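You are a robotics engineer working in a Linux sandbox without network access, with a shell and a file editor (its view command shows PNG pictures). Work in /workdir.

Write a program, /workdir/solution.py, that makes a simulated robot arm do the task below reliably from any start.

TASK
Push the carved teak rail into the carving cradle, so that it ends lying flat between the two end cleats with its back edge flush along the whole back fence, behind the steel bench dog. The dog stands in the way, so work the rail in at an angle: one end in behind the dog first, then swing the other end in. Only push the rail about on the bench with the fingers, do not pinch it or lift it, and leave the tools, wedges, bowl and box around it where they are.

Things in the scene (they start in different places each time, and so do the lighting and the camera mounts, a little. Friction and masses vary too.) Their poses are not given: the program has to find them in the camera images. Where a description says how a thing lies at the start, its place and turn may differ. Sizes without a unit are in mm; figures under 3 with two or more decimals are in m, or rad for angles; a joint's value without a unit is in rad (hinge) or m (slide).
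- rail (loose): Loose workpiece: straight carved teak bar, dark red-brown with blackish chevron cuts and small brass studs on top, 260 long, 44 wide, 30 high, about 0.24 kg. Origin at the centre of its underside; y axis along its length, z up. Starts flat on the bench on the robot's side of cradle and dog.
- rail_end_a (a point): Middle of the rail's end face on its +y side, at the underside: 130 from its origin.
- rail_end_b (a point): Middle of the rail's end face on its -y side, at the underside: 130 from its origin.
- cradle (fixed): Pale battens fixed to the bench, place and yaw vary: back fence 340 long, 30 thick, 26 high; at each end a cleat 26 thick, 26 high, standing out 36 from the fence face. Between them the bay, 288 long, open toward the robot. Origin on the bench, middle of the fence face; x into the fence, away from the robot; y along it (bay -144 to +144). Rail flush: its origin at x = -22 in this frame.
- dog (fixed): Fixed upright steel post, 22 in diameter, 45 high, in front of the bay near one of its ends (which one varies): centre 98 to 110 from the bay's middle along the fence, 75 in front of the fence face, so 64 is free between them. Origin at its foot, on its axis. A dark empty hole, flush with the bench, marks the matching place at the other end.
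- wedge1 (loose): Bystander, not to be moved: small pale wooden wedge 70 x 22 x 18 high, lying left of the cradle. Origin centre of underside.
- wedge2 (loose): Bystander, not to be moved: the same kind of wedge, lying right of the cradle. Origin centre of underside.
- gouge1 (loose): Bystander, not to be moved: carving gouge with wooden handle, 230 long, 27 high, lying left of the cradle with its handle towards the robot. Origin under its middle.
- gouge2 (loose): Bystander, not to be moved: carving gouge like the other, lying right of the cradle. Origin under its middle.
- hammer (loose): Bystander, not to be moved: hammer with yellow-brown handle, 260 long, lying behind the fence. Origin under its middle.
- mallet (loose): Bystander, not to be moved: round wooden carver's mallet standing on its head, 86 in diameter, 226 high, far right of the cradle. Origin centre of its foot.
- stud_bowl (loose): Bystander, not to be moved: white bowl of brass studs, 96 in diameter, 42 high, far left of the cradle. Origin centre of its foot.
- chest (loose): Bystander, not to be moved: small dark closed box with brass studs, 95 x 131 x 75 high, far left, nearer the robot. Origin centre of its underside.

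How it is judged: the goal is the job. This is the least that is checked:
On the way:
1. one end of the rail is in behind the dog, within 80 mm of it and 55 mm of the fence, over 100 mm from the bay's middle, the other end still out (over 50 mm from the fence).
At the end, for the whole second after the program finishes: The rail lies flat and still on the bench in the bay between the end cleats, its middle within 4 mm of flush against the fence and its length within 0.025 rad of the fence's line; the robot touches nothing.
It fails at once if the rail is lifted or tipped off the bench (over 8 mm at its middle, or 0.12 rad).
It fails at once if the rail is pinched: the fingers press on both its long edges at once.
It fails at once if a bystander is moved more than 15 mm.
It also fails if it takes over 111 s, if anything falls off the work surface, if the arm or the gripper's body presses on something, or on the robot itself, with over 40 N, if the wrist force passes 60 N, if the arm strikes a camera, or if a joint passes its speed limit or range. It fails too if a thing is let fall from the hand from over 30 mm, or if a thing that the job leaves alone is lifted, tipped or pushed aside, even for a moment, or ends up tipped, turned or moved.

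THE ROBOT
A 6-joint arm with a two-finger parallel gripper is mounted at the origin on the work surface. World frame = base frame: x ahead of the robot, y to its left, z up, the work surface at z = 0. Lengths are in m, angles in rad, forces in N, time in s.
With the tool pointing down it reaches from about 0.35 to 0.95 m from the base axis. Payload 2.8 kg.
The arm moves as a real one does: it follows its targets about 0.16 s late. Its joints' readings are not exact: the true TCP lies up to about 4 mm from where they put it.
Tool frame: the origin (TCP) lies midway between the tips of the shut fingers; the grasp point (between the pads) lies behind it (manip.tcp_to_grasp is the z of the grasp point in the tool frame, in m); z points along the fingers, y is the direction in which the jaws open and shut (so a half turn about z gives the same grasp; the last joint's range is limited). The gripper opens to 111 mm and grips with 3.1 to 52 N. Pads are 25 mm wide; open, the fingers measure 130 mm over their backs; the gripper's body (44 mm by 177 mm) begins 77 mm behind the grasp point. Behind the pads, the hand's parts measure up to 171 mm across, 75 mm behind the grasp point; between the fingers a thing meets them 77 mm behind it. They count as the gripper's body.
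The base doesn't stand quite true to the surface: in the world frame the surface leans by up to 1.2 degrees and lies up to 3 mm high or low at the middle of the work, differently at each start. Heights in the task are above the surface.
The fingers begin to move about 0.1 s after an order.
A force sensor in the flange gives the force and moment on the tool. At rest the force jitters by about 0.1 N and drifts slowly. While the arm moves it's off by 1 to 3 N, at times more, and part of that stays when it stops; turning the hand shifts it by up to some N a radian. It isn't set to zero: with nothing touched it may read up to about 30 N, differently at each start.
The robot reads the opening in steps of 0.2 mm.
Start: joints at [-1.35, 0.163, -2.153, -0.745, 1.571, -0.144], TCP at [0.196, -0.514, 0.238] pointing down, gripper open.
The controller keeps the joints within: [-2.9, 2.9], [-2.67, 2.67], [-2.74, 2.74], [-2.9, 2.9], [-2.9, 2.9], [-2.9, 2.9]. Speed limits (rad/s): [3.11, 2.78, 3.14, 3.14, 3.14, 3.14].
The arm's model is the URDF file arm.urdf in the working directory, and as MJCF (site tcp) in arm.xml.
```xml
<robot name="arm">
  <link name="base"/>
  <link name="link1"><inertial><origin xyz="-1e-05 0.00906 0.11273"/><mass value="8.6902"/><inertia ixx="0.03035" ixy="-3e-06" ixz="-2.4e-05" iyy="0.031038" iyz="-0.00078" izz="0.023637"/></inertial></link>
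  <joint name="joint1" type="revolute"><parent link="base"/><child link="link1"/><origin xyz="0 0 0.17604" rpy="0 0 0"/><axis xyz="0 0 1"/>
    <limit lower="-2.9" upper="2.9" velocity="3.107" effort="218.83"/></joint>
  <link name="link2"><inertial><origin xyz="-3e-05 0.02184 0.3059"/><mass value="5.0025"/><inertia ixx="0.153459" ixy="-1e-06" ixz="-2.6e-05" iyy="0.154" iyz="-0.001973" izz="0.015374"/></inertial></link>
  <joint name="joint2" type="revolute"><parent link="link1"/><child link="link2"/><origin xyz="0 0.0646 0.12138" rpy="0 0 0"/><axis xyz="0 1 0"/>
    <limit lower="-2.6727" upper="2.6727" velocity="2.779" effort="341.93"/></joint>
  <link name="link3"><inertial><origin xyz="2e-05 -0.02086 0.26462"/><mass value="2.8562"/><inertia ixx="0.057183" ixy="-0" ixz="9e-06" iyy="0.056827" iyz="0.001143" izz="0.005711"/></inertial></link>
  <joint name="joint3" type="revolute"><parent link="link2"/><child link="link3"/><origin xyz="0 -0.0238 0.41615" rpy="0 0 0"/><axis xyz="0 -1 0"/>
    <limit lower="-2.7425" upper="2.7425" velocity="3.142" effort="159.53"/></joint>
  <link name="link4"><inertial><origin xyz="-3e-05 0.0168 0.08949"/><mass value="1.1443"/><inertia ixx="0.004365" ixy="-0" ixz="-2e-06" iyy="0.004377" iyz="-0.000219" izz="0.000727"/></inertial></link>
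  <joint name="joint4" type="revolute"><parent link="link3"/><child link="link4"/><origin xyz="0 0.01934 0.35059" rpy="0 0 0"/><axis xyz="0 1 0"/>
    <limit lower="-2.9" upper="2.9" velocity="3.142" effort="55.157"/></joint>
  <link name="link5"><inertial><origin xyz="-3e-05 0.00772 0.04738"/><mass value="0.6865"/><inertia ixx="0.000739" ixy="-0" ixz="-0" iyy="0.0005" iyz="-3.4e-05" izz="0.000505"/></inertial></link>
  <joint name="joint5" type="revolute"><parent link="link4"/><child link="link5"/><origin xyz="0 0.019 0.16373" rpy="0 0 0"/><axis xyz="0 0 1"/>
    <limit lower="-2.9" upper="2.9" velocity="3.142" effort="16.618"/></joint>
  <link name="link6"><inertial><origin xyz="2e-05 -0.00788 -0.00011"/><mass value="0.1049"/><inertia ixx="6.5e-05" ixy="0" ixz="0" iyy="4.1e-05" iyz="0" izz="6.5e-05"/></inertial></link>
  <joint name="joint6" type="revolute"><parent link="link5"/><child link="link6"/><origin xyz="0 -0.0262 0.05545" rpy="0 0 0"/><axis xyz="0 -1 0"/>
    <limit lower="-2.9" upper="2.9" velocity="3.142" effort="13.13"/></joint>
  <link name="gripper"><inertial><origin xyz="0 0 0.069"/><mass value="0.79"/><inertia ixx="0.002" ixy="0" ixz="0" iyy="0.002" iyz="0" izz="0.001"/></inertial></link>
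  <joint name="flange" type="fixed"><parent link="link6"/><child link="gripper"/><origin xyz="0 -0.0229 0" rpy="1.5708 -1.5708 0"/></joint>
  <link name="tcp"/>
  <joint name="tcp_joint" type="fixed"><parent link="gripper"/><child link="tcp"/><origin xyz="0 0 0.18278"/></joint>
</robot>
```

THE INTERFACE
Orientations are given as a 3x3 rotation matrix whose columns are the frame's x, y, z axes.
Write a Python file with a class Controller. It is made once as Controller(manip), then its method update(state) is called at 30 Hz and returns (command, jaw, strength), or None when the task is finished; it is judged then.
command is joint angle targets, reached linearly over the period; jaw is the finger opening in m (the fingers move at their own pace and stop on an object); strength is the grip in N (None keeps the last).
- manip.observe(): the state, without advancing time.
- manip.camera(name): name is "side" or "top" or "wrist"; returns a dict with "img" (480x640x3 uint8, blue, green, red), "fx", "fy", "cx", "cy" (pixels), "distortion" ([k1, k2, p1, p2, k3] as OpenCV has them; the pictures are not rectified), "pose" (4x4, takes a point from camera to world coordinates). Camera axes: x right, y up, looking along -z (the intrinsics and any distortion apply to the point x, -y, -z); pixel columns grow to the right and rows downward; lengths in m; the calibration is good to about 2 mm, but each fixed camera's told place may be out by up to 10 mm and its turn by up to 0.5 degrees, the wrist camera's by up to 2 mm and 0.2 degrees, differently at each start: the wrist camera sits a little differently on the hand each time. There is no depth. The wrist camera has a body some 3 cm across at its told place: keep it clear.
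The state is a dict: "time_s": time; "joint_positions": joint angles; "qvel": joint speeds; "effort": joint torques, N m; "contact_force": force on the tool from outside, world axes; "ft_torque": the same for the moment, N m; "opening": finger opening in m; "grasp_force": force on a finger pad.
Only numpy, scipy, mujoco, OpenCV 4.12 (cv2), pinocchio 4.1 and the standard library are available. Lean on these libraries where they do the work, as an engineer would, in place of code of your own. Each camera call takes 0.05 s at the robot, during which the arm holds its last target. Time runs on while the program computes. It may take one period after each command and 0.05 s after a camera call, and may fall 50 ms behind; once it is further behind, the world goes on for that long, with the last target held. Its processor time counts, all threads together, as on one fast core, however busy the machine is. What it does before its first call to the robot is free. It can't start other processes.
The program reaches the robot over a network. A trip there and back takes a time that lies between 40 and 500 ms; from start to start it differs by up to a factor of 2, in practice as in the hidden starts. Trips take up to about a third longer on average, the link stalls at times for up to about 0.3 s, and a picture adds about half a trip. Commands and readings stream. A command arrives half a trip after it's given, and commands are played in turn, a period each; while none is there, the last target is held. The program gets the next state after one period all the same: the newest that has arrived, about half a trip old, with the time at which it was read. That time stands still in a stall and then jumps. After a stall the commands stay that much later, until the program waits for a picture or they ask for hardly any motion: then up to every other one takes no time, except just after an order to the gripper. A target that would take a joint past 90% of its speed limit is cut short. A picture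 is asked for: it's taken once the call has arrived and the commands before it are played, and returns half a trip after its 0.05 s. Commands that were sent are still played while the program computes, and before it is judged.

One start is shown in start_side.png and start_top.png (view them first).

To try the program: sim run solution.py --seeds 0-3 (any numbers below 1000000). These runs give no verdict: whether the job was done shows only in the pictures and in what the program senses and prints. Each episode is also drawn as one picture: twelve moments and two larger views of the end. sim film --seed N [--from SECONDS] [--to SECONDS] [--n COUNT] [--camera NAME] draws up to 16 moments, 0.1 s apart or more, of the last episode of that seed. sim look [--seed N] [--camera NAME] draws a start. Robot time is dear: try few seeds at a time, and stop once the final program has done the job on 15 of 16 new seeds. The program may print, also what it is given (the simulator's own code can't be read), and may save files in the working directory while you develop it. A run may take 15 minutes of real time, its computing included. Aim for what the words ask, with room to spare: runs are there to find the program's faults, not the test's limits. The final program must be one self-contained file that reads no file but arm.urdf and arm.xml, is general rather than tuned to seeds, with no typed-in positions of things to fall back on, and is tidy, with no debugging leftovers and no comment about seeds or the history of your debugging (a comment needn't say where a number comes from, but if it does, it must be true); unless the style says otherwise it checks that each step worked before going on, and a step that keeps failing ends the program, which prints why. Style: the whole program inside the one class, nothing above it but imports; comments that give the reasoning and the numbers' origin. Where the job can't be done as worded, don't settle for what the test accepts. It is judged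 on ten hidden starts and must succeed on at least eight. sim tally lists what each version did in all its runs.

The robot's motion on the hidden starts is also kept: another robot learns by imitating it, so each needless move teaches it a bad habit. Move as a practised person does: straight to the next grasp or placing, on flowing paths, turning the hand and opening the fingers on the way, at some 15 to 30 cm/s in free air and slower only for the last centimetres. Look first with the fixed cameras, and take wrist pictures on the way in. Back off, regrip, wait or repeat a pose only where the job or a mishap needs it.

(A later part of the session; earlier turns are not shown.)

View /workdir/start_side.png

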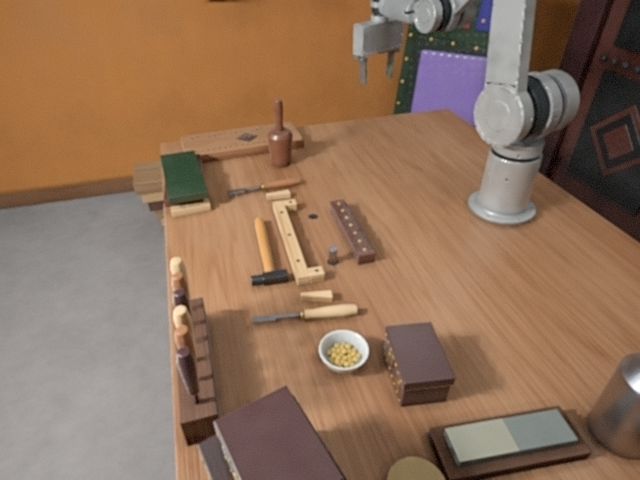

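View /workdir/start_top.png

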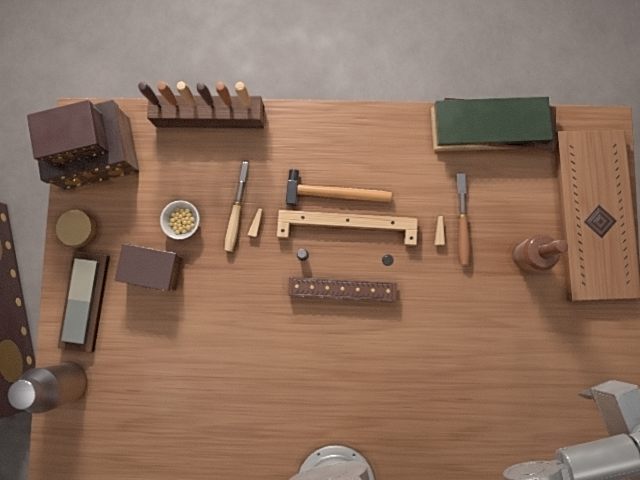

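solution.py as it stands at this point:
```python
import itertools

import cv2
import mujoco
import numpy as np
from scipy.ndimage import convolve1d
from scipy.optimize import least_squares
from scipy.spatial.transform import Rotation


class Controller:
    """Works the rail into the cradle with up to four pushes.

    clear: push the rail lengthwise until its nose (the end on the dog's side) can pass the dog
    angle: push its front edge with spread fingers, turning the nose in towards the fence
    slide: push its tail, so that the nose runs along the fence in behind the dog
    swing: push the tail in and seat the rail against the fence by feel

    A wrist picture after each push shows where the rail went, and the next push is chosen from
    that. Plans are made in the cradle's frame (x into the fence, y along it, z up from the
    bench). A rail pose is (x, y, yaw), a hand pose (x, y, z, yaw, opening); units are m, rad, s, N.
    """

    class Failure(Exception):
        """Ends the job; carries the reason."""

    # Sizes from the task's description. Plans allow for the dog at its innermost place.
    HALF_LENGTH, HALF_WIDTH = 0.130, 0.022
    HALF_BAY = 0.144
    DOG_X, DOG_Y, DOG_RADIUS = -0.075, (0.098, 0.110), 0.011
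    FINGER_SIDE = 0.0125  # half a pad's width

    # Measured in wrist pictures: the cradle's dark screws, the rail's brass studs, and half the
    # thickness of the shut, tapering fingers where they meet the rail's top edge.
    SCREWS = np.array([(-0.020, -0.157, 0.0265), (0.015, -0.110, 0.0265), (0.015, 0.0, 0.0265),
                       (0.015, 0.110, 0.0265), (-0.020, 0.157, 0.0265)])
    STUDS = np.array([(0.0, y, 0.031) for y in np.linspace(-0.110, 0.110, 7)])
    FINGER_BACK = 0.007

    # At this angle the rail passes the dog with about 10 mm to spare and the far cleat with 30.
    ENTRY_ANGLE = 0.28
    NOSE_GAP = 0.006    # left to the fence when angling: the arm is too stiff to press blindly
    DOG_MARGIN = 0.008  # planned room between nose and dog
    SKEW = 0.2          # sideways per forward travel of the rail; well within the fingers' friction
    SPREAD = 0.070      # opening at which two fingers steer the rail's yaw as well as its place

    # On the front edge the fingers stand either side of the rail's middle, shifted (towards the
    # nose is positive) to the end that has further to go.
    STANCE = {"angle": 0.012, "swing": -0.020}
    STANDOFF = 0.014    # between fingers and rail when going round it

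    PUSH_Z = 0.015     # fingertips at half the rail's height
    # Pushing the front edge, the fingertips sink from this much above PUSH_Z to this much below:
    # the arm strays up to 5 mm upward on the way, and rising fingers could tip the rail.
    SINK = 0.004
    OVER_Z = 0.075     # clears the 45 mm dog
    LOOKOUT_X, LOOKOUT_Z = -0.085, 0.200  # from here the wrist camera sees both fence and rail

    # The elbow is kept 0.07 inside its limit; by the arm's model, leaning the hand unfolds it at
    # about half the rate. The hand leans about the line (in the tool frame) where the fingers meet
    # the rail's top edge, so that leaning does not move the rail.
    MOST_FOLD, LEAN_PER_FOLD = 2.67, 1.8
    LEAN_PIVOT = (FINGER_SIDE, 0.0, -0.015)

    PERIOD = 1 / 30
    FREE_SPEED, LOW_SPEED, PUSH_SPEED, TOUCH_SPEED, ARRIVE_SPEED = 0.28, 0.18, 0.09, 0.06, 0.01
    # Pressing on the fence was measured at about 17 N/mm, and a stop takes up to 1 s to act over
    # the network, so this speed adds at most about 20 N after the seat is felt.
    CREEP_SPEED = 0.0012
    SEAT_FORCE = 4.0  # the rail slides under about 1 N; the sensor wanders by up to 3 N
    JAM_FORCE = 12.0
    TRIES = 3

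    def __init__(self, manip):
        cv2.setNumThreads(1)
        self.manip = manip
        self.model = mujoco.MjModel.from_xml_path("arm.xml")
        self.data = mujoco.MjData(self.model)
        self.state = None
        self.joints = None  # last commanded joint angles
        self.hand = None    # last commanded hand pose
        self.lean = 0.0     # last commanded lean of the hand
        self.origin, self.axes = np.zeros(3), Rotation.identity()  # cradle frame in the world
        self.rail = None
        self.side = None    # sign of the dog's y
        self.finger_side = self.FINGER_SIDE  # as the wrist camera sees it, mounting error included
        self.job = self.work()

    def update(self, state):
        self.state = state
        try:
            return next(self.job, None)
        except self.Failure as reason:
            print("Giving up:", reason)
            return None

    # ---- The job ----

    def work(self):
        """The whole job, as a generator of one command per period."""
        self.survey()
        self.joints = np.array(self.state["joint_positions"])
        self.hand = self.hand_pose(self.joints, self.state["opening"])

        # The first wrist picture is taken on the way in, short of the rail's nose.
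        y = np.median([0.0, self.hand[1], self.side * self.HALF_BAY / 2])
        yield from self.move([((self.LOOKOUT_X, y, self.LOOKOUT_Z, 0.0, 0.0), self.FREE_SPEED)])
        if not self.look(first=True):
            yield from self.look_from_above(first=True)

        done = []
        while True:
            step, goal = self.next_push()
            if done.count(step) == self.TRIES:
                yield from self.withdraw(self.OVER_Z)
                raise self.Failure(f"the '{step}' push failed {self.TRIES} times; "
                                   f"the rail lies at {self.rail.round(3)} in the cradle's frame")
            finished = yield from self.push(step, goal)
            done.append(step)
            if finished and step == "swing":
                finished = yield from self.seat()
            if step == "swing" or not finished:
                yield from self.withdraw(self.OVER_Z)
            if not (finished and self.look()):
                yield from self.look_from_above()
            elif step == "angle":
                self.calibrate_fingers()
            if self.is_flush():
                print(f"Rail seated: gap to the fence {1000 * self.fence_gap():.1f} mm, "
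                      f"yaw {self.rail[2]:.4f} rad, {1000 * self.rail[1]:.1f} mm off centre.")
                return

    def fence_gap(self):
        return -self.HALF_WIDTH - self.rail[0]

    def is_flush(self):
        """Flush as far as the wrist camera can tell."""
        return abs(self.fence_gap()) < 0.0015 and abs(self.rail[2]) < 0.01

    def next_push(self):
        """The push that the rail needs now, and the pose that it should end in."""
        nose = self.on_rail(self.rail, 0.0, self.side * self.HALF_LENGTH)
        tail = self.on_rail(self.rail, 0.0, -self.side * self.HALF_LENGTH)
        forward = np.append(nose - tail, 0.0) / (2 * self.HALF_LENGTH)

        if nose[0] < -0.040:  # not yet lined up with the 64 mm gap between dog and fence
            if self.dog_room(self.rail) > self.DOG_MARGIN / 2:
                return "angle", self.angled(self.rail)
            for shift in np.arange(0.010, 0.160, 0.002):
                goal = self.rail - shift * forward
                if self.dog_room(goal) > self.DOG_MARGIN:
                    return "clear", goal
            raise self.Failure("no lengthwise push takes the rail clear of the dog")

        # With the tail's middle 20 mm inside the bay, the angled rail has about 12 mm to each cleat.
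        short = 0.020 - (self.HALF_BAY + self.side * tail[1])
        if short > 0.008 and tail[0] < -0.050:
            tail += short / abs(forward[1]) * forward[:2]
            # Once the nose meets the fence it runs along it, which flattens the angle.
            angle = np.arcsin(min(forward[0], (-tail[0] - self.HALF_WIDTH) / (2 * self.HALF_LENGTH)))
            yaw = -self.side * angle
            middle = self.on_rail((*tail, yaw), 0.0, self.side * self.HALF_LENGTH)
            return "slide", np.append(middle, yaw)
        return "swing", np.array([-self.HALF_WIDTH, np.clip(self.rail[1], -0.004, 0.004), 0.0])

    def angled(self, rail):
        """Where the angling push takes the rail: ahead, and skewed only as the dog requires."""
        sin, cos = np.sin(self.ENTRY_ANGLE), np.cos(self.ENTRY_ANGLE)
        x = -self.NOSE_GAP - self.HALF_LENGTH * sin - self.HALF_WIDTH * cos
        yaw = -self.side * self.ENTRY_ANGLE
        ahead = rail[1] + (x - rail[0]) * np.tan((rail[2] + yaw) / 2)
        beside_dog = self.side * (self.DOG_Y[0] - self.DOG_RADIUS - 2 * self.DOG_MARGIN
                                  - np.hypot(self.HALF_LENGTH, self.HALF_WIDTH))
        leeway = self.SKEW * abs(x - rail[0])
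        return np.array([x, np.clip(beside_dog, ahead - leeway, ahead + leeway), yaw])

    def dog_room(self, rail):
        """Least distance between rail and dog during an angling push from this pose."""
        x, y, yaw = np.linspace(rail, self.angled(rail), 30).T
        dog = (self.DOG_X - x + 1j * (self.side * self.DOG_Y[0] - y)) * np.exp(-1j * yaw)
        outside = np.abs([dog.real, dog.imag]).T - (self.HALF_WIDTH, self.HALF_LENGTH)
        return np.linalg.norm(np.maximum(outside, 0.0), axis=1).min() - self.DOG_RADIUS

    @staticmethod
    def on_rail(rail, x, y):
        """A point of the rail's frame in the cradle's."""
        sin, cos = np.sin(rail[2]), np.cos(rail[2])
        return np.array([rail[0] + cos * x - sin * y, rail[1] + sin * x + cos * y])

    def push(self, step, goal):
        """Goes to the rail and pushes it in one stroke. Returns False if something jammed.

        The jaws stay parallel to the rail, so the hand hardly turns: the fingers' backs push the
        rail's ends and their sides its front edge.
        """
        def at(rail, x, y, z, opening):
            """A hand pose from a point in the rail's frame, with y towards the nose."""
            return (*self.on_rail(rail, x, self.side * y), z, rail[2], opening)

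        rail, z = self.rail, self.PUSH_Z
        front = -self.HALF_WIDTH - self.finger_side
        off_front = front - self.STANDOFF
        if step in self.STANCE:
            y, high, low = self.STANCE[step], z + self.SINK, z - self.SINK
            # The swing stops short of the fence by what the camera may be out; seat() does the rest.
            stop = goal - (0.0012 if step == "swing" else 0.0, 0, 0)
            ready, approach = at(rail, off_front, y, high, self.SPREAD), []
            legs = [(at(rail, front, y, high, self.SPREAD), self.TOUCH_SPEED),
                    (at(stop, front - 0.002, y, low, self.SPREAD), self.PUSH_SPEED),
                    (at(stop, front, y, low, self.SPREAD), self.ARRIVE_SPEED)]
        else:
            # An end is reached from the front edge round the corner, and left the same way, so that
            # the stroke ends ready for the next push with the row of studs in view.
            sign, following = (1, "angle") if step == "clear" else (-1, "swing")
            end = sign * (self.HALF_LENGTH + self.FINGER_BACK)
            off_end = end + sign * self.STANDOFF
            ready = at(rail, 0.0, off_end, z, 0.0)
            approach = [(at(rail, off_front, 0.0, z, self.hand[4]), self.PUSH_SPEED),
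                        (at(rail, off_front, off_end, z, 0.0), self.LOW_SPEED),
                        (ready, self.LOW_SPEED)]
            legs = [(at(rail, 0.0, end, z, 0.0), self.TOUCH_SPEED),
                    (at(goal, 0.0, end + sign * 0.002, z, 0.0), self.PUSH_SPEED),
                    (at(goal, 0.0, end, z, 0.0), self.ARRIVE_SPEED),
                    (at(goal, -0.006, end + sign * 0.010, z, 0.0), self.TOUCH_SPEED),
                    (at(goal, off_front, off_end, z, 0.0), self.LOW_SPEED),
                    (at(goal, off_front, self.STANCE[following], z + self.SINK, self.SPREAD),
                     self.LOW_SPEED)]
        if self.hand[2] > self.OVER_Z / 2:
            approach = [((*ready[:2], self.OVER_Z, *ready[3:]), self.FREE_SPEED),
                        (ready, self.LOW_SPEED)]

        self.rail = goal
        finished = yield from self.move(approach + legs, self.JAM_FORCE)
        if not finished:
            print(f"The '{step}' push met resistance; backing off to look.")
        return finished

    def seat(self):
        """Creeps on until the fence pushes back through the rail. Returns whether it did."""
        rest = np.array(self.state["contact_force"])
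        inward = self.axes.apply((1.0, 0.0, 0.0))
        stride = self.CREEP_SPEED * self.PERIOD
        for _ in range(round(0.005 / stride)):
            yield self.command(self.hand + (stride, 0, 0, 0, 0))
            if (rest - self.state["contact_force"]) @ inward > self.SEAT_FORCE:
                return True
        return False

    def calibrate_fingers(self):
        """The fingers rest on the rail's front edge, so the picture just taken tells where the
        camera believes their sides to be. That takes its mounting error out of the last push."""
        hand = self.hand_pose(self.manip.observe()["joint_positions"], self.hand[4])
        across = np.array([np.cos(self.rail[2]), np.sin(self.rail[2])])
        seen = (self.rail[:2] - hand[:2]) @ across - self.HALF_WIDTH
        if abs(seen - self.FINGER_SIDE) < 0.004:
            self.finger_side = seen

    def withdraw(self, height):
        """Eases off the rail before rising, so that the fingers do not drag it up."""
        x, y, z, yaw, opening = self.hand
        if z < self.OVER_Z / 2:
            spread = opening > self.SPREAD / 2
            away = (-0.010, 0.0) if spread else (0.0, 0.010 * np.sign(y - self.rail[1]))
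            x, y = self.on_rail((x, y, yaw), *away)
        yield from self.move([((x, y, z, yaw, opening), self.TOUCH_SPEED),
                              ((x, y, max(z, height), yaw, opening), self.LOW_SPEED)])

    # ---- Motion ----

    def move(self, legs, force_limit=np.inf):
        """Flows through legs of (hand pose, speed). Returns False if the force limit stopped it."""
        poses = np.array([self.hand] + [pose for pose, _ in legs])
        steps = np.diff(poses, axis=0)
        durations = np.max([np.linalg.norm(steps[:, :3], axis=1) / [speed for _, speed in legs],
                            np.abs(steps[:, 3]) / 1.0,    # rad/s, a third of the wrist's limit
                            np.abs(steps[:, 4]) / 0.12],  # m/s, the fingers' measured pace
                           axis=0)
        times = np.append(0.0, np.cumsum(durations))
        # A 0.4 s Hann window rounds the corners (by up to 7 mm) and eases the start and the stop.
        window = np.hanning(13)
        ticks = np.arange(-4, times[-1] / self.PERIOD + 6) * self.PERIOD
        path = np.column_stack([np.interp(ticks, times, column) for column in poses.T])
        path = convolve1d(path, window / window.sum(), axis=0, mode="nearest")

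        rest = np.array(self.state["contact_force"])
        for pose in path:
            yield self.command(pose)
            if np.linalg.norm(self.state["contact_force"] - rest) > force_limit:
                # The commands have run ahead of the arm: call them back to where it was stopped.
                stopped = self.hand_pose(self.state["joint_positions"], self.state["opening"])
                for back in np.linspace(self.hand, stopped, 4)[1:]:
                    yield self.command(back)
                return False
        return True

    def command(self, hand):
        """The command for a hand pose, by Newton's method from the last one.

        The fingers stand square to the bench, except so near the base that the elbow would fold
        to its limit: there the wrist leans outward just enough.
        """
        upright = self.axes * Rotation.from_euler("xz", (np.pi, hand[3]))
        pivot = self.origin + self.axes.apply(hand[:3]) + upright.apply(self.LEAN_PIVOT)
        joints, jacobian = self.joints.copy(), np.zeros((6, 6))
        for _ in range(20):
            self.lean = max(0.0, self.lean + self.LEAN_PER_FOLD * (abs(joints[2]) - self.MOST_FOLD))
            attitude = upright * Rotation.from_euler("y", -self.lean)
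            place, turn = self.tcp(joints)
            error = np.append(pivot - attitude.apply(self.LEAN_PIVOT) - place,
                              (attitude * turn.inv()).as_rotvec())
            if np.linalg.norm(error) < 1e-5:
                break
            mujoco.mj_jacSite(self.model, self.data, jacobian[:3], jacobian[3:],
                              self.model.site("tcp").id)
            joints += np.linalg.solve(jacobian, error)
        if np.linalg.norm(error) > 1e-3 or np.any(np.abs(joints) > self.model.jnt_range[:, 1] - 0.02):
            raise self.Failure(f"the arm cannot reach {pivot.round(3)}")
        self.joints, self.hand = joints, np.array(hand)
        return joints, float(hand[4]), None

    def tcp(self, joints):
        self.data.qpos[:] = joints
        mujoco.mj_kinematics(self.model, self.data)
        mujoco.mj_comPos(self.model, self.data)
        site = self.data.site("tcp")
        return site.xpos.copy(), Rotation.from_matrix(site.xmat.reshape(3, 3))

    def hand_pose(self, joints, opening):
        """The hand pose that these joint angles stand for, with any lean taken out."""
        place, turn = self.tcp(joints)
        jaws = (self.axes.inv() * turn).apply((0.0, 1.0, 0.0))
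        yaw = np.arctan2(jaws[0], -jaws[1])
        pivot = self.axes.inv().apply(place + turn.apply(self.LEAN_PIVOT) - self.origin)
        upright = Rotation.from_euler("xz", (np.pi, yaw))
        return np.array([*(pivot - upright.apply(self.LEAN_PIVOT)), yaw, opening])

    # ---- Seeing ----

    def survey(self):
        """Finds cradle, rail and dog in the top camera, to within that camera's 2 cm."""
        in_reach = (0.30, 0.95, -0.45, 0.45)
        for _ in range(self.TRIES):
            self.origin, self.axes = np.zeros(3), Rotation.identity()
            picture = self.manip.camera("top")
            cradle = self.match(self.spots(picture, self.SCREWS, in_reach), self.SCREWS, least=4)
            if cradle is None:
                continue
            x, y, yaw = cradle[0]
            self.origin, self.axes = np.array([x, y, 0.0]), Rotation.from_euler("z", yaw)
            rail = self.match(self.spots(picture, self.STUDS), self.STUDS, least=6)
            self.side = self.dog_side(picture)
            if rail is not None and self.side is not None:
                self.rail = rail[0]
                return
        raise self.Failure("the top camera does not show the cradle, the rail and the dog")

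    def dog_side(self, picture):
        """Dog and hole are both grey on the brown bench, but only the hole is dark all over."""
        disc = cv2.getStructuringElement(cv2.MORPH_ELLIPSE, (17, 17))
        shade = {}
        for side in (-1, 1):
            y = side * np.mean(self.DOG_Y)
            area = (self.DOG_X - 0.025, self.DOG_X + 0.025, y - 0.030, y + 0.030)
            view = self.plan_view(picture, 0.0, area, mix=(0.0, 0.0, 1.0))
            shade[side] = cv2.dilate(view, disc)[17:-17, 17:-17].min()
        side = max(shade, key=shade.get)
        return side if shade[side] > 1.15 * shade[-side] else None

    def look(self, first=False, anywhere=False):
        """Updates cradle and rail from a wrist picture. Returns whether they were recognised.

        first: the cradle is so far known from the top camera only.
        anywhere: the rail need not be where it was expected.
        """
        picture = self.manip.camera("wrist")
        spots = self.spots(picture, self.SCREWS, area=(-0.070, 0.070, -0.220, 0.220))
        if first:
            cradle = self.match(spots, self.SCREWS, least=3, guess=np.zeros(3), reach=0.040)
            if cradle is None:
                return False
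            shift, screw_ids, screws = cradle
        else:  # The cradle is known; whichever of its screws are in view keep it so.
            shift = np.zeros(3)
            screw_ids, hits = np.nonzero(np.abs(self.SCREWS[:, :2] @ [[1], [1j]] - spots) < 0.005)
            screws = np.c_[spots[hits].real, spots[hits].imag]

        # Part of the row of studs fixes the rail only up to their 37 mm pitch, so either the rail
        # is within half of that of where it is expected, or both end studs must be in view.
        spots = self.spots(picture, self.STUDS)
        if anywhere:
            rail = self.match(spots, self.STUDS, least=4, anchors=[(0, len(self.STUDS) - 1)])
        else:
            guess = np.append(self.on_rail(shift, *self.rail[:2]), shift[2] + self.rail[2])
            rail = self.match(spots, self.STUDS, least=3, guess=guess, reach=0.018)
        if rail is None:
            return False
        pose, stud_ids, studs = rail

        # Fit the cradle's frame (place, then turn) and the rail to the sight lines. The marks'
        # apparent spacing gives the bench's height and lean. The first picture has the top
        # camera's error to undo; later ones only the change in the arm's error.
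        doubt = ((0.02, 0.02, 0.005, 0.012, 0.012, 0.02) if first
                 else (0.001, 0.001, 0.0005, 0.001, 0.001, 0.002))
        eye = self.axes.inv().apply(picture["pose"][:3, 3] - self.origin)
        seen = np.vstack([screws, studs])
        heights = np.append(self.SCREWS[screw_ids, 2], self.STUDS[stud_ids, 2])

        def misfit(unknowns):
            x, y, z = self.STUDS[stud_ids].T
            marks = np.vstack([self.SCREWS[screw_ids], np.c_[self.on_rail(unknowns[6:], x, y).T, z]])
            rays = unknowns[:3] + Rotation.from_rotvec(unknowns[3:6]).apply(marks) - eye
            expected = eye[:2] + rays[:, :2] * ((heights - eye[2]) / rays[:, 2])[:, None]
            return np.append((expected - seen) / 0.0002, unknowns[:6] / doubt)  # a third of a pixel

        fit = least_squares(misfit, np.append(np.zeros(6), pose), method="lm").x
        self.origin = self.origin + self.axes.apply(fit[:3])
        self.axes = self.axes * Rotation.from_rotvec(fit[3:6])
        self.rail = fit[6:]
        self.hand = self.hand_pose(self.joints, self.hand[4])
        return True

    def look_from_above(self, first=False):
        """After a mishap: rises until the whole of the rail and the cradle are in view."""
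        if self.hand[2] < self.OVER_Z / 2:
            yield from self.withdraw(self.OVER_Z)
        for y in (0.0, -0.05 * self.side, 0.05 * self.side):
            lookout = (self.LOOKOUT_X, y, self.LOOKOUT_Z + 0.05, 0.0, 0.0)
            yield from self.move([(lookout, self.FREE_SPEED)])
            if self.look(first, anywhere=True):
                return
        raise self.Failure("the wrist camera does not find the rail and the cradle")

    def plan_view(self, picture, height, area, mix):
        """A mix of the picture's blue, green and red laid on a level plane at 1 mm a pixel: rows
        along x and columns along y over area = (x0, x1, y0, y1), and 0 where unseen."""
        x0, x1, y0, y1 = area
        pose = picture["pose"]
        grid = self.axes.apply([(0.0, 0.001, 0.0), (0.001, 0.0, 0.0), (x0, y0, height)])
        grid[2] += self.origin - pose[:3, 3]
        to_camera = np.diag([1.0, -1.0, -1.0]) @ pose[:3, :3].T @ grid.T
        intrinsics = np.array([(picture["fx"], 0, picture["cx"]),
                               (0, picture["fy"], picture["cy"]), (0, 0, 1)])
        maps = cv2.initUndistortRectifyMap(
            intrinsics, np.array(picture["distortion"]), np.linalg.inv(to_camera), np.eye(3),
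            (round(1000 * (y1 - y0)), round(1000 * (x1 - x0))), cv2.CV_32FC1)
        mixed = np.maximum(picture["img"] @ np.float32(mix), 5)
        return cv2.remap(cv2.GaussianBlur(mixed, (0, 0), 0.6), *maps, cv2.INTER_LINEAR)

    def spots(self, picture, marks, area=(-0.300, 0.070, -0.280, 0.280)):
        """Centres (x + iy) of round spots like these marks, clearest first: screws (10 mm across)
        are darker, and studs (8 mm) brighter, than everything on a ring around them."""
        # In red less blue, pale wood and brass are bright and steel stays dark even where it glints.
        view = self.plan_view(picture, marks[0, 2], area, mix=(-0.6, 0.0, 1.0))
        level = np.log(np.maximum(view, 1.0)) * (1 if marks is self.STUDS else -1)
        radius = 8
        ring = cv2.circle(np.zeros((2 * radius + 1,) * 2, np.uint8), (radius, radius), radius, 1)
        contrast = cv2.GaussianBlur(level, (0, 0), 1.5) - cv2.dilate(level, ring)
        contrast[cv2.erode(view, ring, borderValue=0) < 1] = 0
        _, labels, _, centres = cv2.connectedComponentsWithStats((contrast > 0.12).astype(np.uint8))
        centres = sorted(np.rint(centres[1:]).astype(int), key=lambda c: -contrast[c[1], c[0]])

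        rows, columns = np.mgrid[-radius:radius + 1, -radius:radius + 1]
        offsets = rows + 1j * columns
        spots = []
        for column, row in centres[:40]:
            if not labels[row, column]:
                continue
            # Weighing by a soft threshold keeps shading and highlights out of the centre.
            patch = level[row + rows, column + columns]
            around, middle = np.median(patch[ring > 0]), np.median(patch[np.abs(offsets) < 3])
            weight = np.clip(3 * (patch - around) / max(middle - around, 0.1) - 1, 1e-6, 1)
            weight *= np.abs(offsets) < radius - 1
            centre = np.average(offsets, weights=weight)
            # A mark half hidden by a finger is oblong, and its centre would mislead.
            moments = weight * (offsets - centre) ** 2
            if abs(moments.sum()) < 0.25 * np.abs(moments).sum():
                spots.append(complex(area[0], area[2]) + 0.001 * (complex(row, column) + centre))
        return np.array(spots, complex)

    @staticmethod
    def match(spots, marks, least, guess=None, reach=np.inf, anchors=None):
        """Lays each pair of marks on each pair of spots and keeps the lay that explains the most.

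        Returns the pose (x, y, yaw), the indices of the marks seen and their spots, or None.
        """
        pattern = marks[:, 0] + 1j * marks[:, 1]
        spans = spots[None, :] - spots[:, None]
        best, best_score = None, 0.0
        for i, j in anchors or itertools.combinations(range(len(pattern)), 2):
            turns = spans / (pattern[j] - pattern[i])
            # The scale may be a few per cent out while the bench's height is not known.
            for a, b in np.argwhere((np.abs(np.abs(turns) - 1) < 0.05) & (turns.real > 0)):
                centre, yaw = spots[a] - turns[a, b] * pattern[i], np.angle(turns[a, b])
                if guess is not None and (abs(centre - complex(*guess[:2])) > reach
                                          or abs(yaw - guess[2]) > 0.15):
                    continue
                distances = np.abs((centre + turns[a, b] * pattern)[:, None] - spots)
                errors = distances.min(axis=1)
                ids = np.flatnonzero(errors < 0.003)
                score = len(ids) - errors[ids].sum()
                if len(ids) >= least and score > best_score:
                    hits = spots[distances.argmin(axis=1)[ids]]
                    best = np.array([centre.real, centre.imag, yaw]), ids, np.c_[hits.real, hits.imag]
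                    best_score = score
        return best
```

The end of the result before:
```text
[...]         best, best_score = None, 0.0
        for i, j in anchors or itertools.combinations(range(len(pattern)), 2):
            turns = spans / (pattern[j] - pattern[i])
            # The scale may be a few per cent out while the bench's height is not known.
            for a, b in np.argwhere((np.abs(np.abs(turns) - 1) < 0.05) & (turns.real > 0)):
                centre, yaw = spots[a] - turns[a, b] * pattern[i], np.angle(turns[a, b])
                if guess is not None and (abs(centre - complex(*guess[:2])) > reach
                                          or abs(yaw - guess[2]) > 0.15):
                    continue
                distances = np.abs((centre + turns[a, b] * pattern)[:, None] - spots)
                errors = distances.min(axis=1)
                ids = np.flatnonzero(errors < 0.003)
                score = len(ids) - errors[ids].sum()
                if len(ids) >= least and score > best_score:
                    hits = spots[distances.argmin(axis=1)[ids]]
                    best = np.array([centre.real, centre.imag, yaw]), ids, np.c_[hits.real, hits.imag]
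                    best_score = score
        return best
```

```bash
cd /workdir; sed -i 's/self.withdraw(self.OVER_Z)/self.withdraw()/; s/def withdraw(self, height)/def withdraw(self)/; s/max(z, height)/max(z, self.OVER_Z)/' solution.py; python dev/dry.py | grep -c seated; sim run solution.py --seeds 2000-2007
```

```text
28
seed 2000: ran (20.22 s)
  peaks (forces smoothed over 0.04 s; joint_speed as a share of its limit): {'wrist_N': 15.62, 'joint_speed': 0.32}
  printed:
    Rail seated: gap to the fence -0.1 mm, yaw -0.0004 rad, 0.7 mm off centre.
seed 2001: ran (18.32 s)
  peaks (forces smoothed over 0.04 s; joint_speed as a share of its limit): {'wrist_N': 15.16, 'joint_speed': 0.21}
  printed:
    Rail seated: gap to the fence -0.3 mm, yaw -0.0014 rad, 3.7 mm off centre.
seed 2002: ran (18.32 s)
  peaks (forces smoothed over 0.04 s; joint_speed as a share of its limit): {'wrist_N': 13.29, 'joint_speed': 0.21}
  printed:
    Rail seated: gap to the fence -0.1 mm, yaw -0.0000 rad, 1.2 mm off centre.
seed 2003: ran (18.65 s)
  peaks (forces smoothed over 0.04 s; joint_speed as a share of its limit): {'wrist_N': 16.83, 'joint_speed': 0.28}
  printed:
    Rail seated: gap to the fence -0.2 mm, yaw 0.0001 rad, 2.0 mm off centre.
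seed 2004: ran (18.18 s)
  peaks (forces smoothed over 0.04 s; joint_speed as a share of its limit): {'wrist_N': 13.9, 'joint_speed': 0.26}
  printed:
    Rail seated: gap to the fence -0.3 mm, yaw -0.0005 rad, 1.6 mm off centre.
seed 2005: ran (18.4 s)
  peaks (forces smoothed over 0.04 s; joint_speed as a share of its limit): {'wrist_N': 16.46, 'joint_speed': 0.2}
  printed:
    Rail seated: gap to the fence -0.2 mm, yaw -0.0006 rad, -1.0 mm off centre.
seed 2006: ran (18.26 s)
  peaks (forces smoothed over 0.04 s; joint_speed as a share of its limit): {'wrist_N': 13.55, 'joint_speed': 0.19}
  printed:
    Rail seated: gap to the fence -0.2 mm, yaw 0.0004 rad, 3.9 mm off centre.
seed 2007: ran (17.12 s)
  peaks (forces smoothed over 0.04 s; joint_speed as a share of its limit): {'wrist_N': 18.18, 'joint_speed': 0.42}
  printed:
    Rail seated: gap to the fence -0.2 mm, yaw 0.0001 rad, -0.7 mm off centre.
seed 2000 drawn, picture: /workdir/pics/film_24_2000.png
seed 2001 drawn, picture: /workdir/pics/film_24_2001.png
seed 2002 drawn, picture: /workdir/pics/film_24_2002.png
seed 2003 drawn, picture: /workdir/pics/film_24_2003.png
seed 2004 drawn, picture: /workdir/pics/film_24_2004.png
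seed 2005 drawn, picture: /workdir/pics/film_24_2005.png
seed 2006 drawn, picture: /workdir/pics/film_24_2006.png
seed 2007 drawn, picture: /workdir/pics/film_24_2007.png
8 run
```

```bash
cd /workdir; sim run solution.py --seeds 2008-2015 | grep -v -e drawn -e printed; python - <<'E'
import cv2,glob,numpy as np
ims=[]
for s in range(2000,2016):
    i=cv2.imread(glob.glob(f'pics/film_*_{s}.png')[0]);ims.append(np.vstack([cv2.resize(i[675:975,:600],(450,225)),i[790:990,680:1130]]))
cv2.imwrite('dev/m.png',np.vstack([np.hstack(ims[i:i+4]) for i in range(0,16,4)]))
E
f=$(sim film --seed 2000 --from 4 --to 17 --n 16 --camera side | grep -o '/work.*png'); cp $f dev/m2.png; sim tally
```

View /workdir/dev/m.png

View /workdir/dev/m2.png

```text
seed 2008: ran (17.4 s)
  peaks (forces smoothed over 0.04 s; joint_speed as a share of its limit): {'wrist_N': 11.54, 'joint_speed': 0.21}
    Rail seated: gap to the fence -0.3 mm, yaw -0.0001 rad, 0.4 mm off centre.
seed 2009: ran (18.92 s)
  peaks (forces smoothed over 0.04 s; joint_speed as a share of its limit): {'wrist_N': 15.27, 'joint_speed': 0.3}
    Rail seated: gap to the fence -0.1 mm, yaw 0.0000 rad, 0.4 mm off centre.
seed 2010: ran (18.81 s)
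  peaks (forces smoothed over 0.04 s; joint_speed as a share of its limit): {'wrist_N': 12.7, 'joint_speed': 0.33}
    Rail seated: gap to the fence -0.2 mm, yaw 0.0007 rad, -2.8 mm off centre.
seed 2011: ran (18.67 s)
  peaks (forces smoothed over 0.04 s; joint_speed as a share of its limit): {'wrist_N': 15.19, 'joint_speed': 0.29}
    Rail seated: gap to the fence -0.2 mm, yaw -0.0011 rad, 0.2 mm off centre.
seed 2012: ran (18.22 s)
  peaks (forces smoothed over 0.04 s; joint_speed as a share of its limit): {'wrist_N': 15.71, 'joint_speed': 0.25}
    Rail seated: gap to the fence -0.2 mm, yaw -0.0016 rad, 2.5 mm off centre.
seed 2013: ran (19.49 s)
  peaks (forces smoothed over 0.04 s; joint_speed as a share of its limit): {'wrist_N': 16.64, 'joint_speed': 0.26}
    Rail seated: gap to the fence -0.2 mm, yaw -0.0006 rad, -0.1 mm off centre.
seed 2014: ran (18.54 s)
  peaks (forces smoothed over 0.04 s; joint_speed as a share of its limit): {'wrist_N': 13.68, 'joint_speed': 0.38}
    Rail seated: gap to the fence -0.3 mm, yaw 0.0006 rad, -2.3 mm off centre.
seed 2015: ran (17.92 s)
  peaks (forces smoothed over 0.04 s; joint_speed as a share of its limit): {'wrist_N': 13.7, 'joint_speed': 0.24}
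    Rail seated: gap to the fence -0.1 mm, yaw 0.0005 rad, 2.8 mm off centre.
8 run
version 1, dev/p0.py: 1 runs, on seeds 0; peak wrist force 0 N, highest fall 0 mm, largest shift of a thing to be left alone 0 mm
version 2, dev/p1.py: 1 runs, on seeds 0; peak wrist force 44 N, highest fall 0 mm, largest shift of a thing to be left alone 0 mm
version 3, dev/dbg.py: 1 runs, on seeds 1; peak wrist force 20 N, highest fall 0 mm, largest shift of a thing to be left alone 0 mm
version 4, dev/dbg.py: 4 runs, on seeds 2-5; peak wrist force 1 N, highest fall 0 mm, largest shift of a thing to be left alone 0 mm
version 5, dev/dbg.py: 3 runs, on seeds 3-4,129; peak wrist force 17 N, highest fall 0 mm, largest shift of a thing to be left alone 0 mm
version 6, dev/dbg.py: 6 runs, on seeds 5-9,129; peak wrist force 18 N, highest fall 0 mm, largest shift of a thing to be left alone 0 mm
version 7, solution.py as it stands: 16 runs, on seeds 2000-2015; peak wrist force 18 N, highest fall 0 mm, largest shift of a thing to be left alone 0 mm
```

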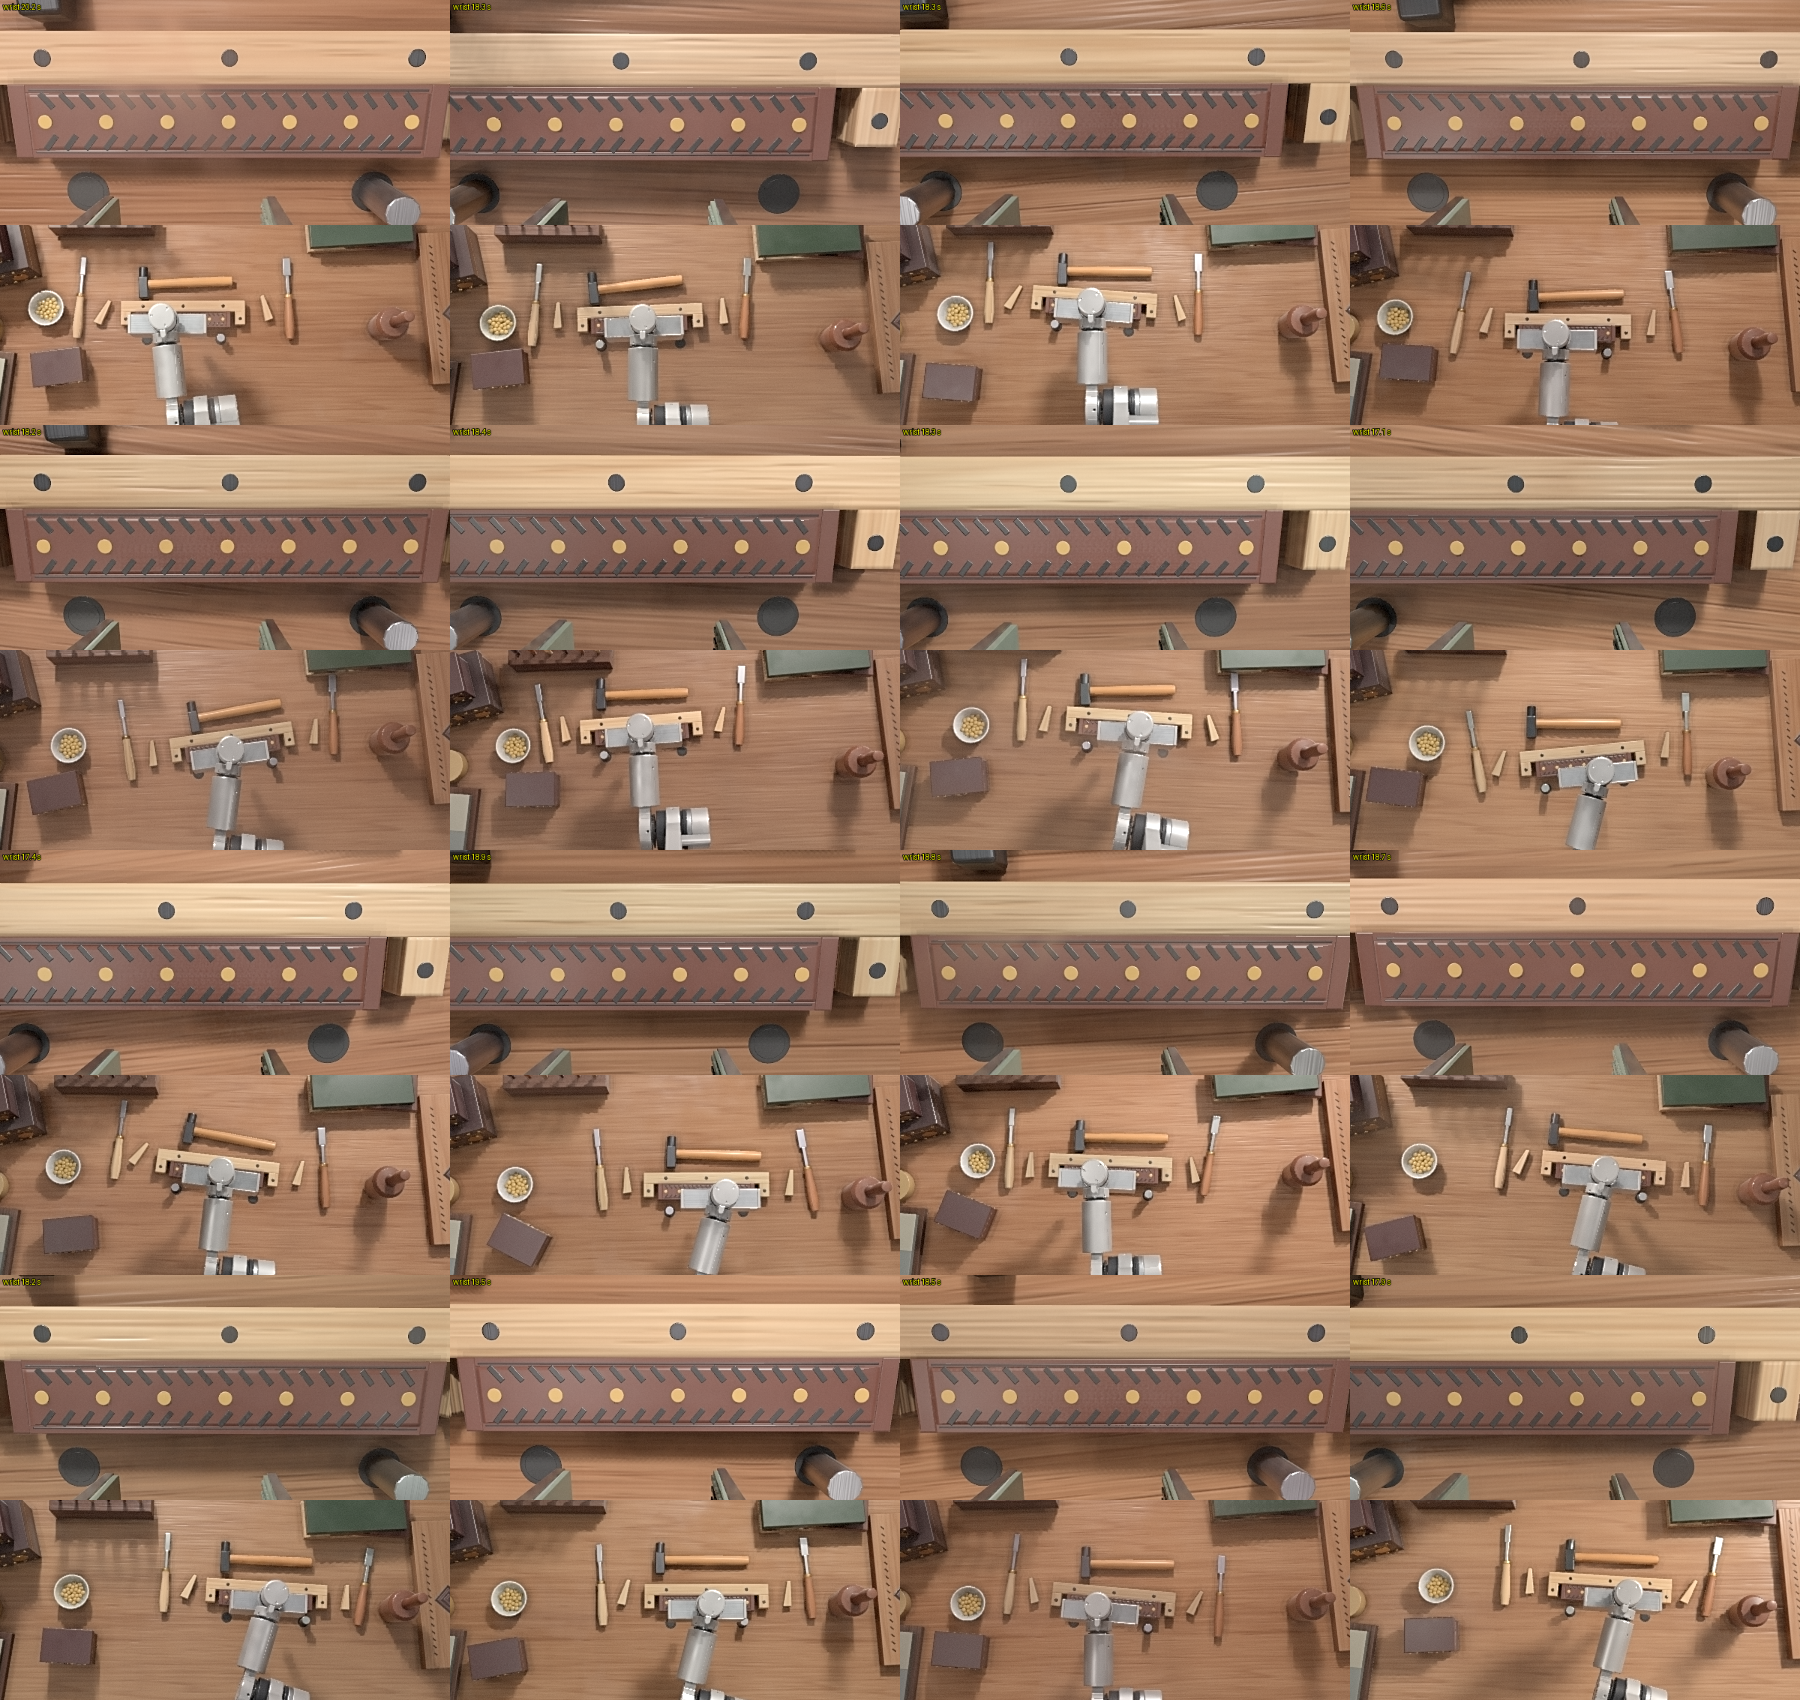

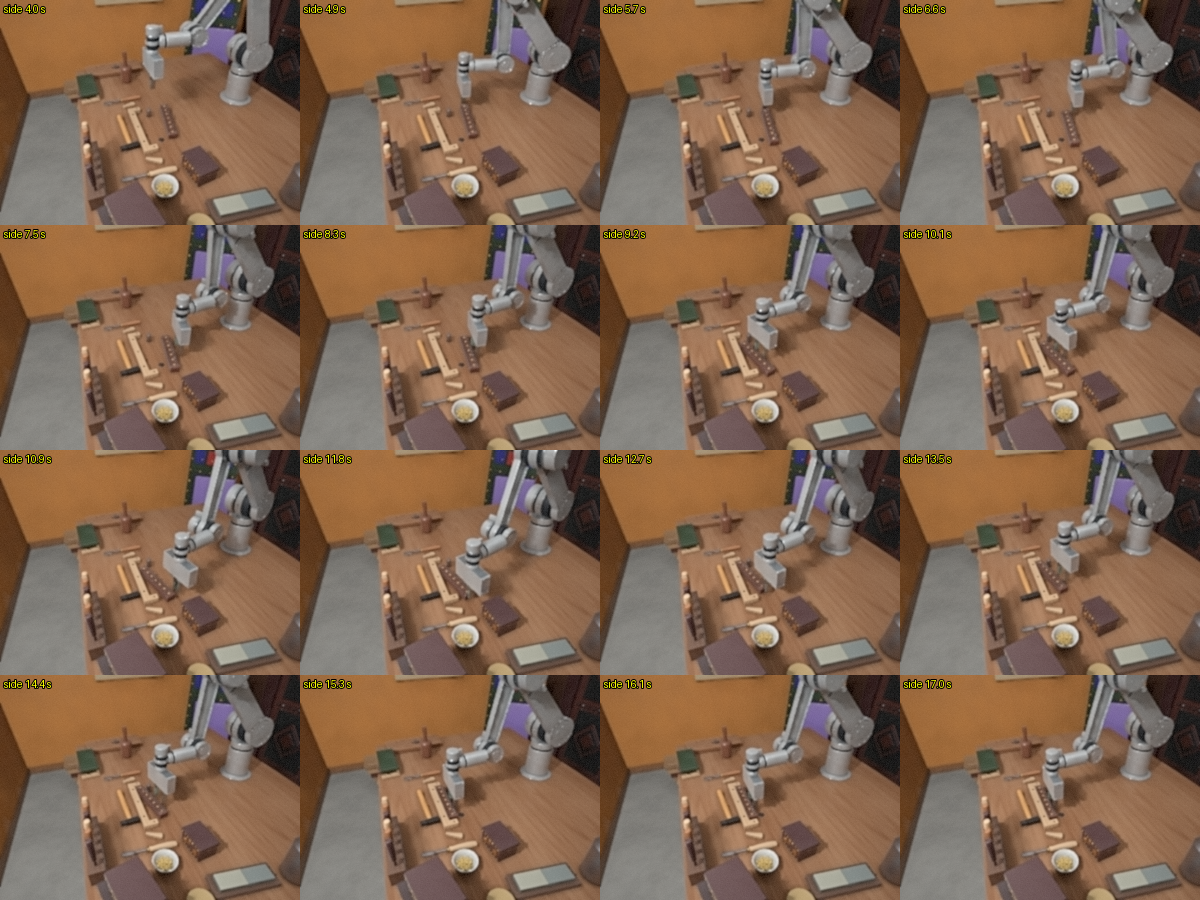

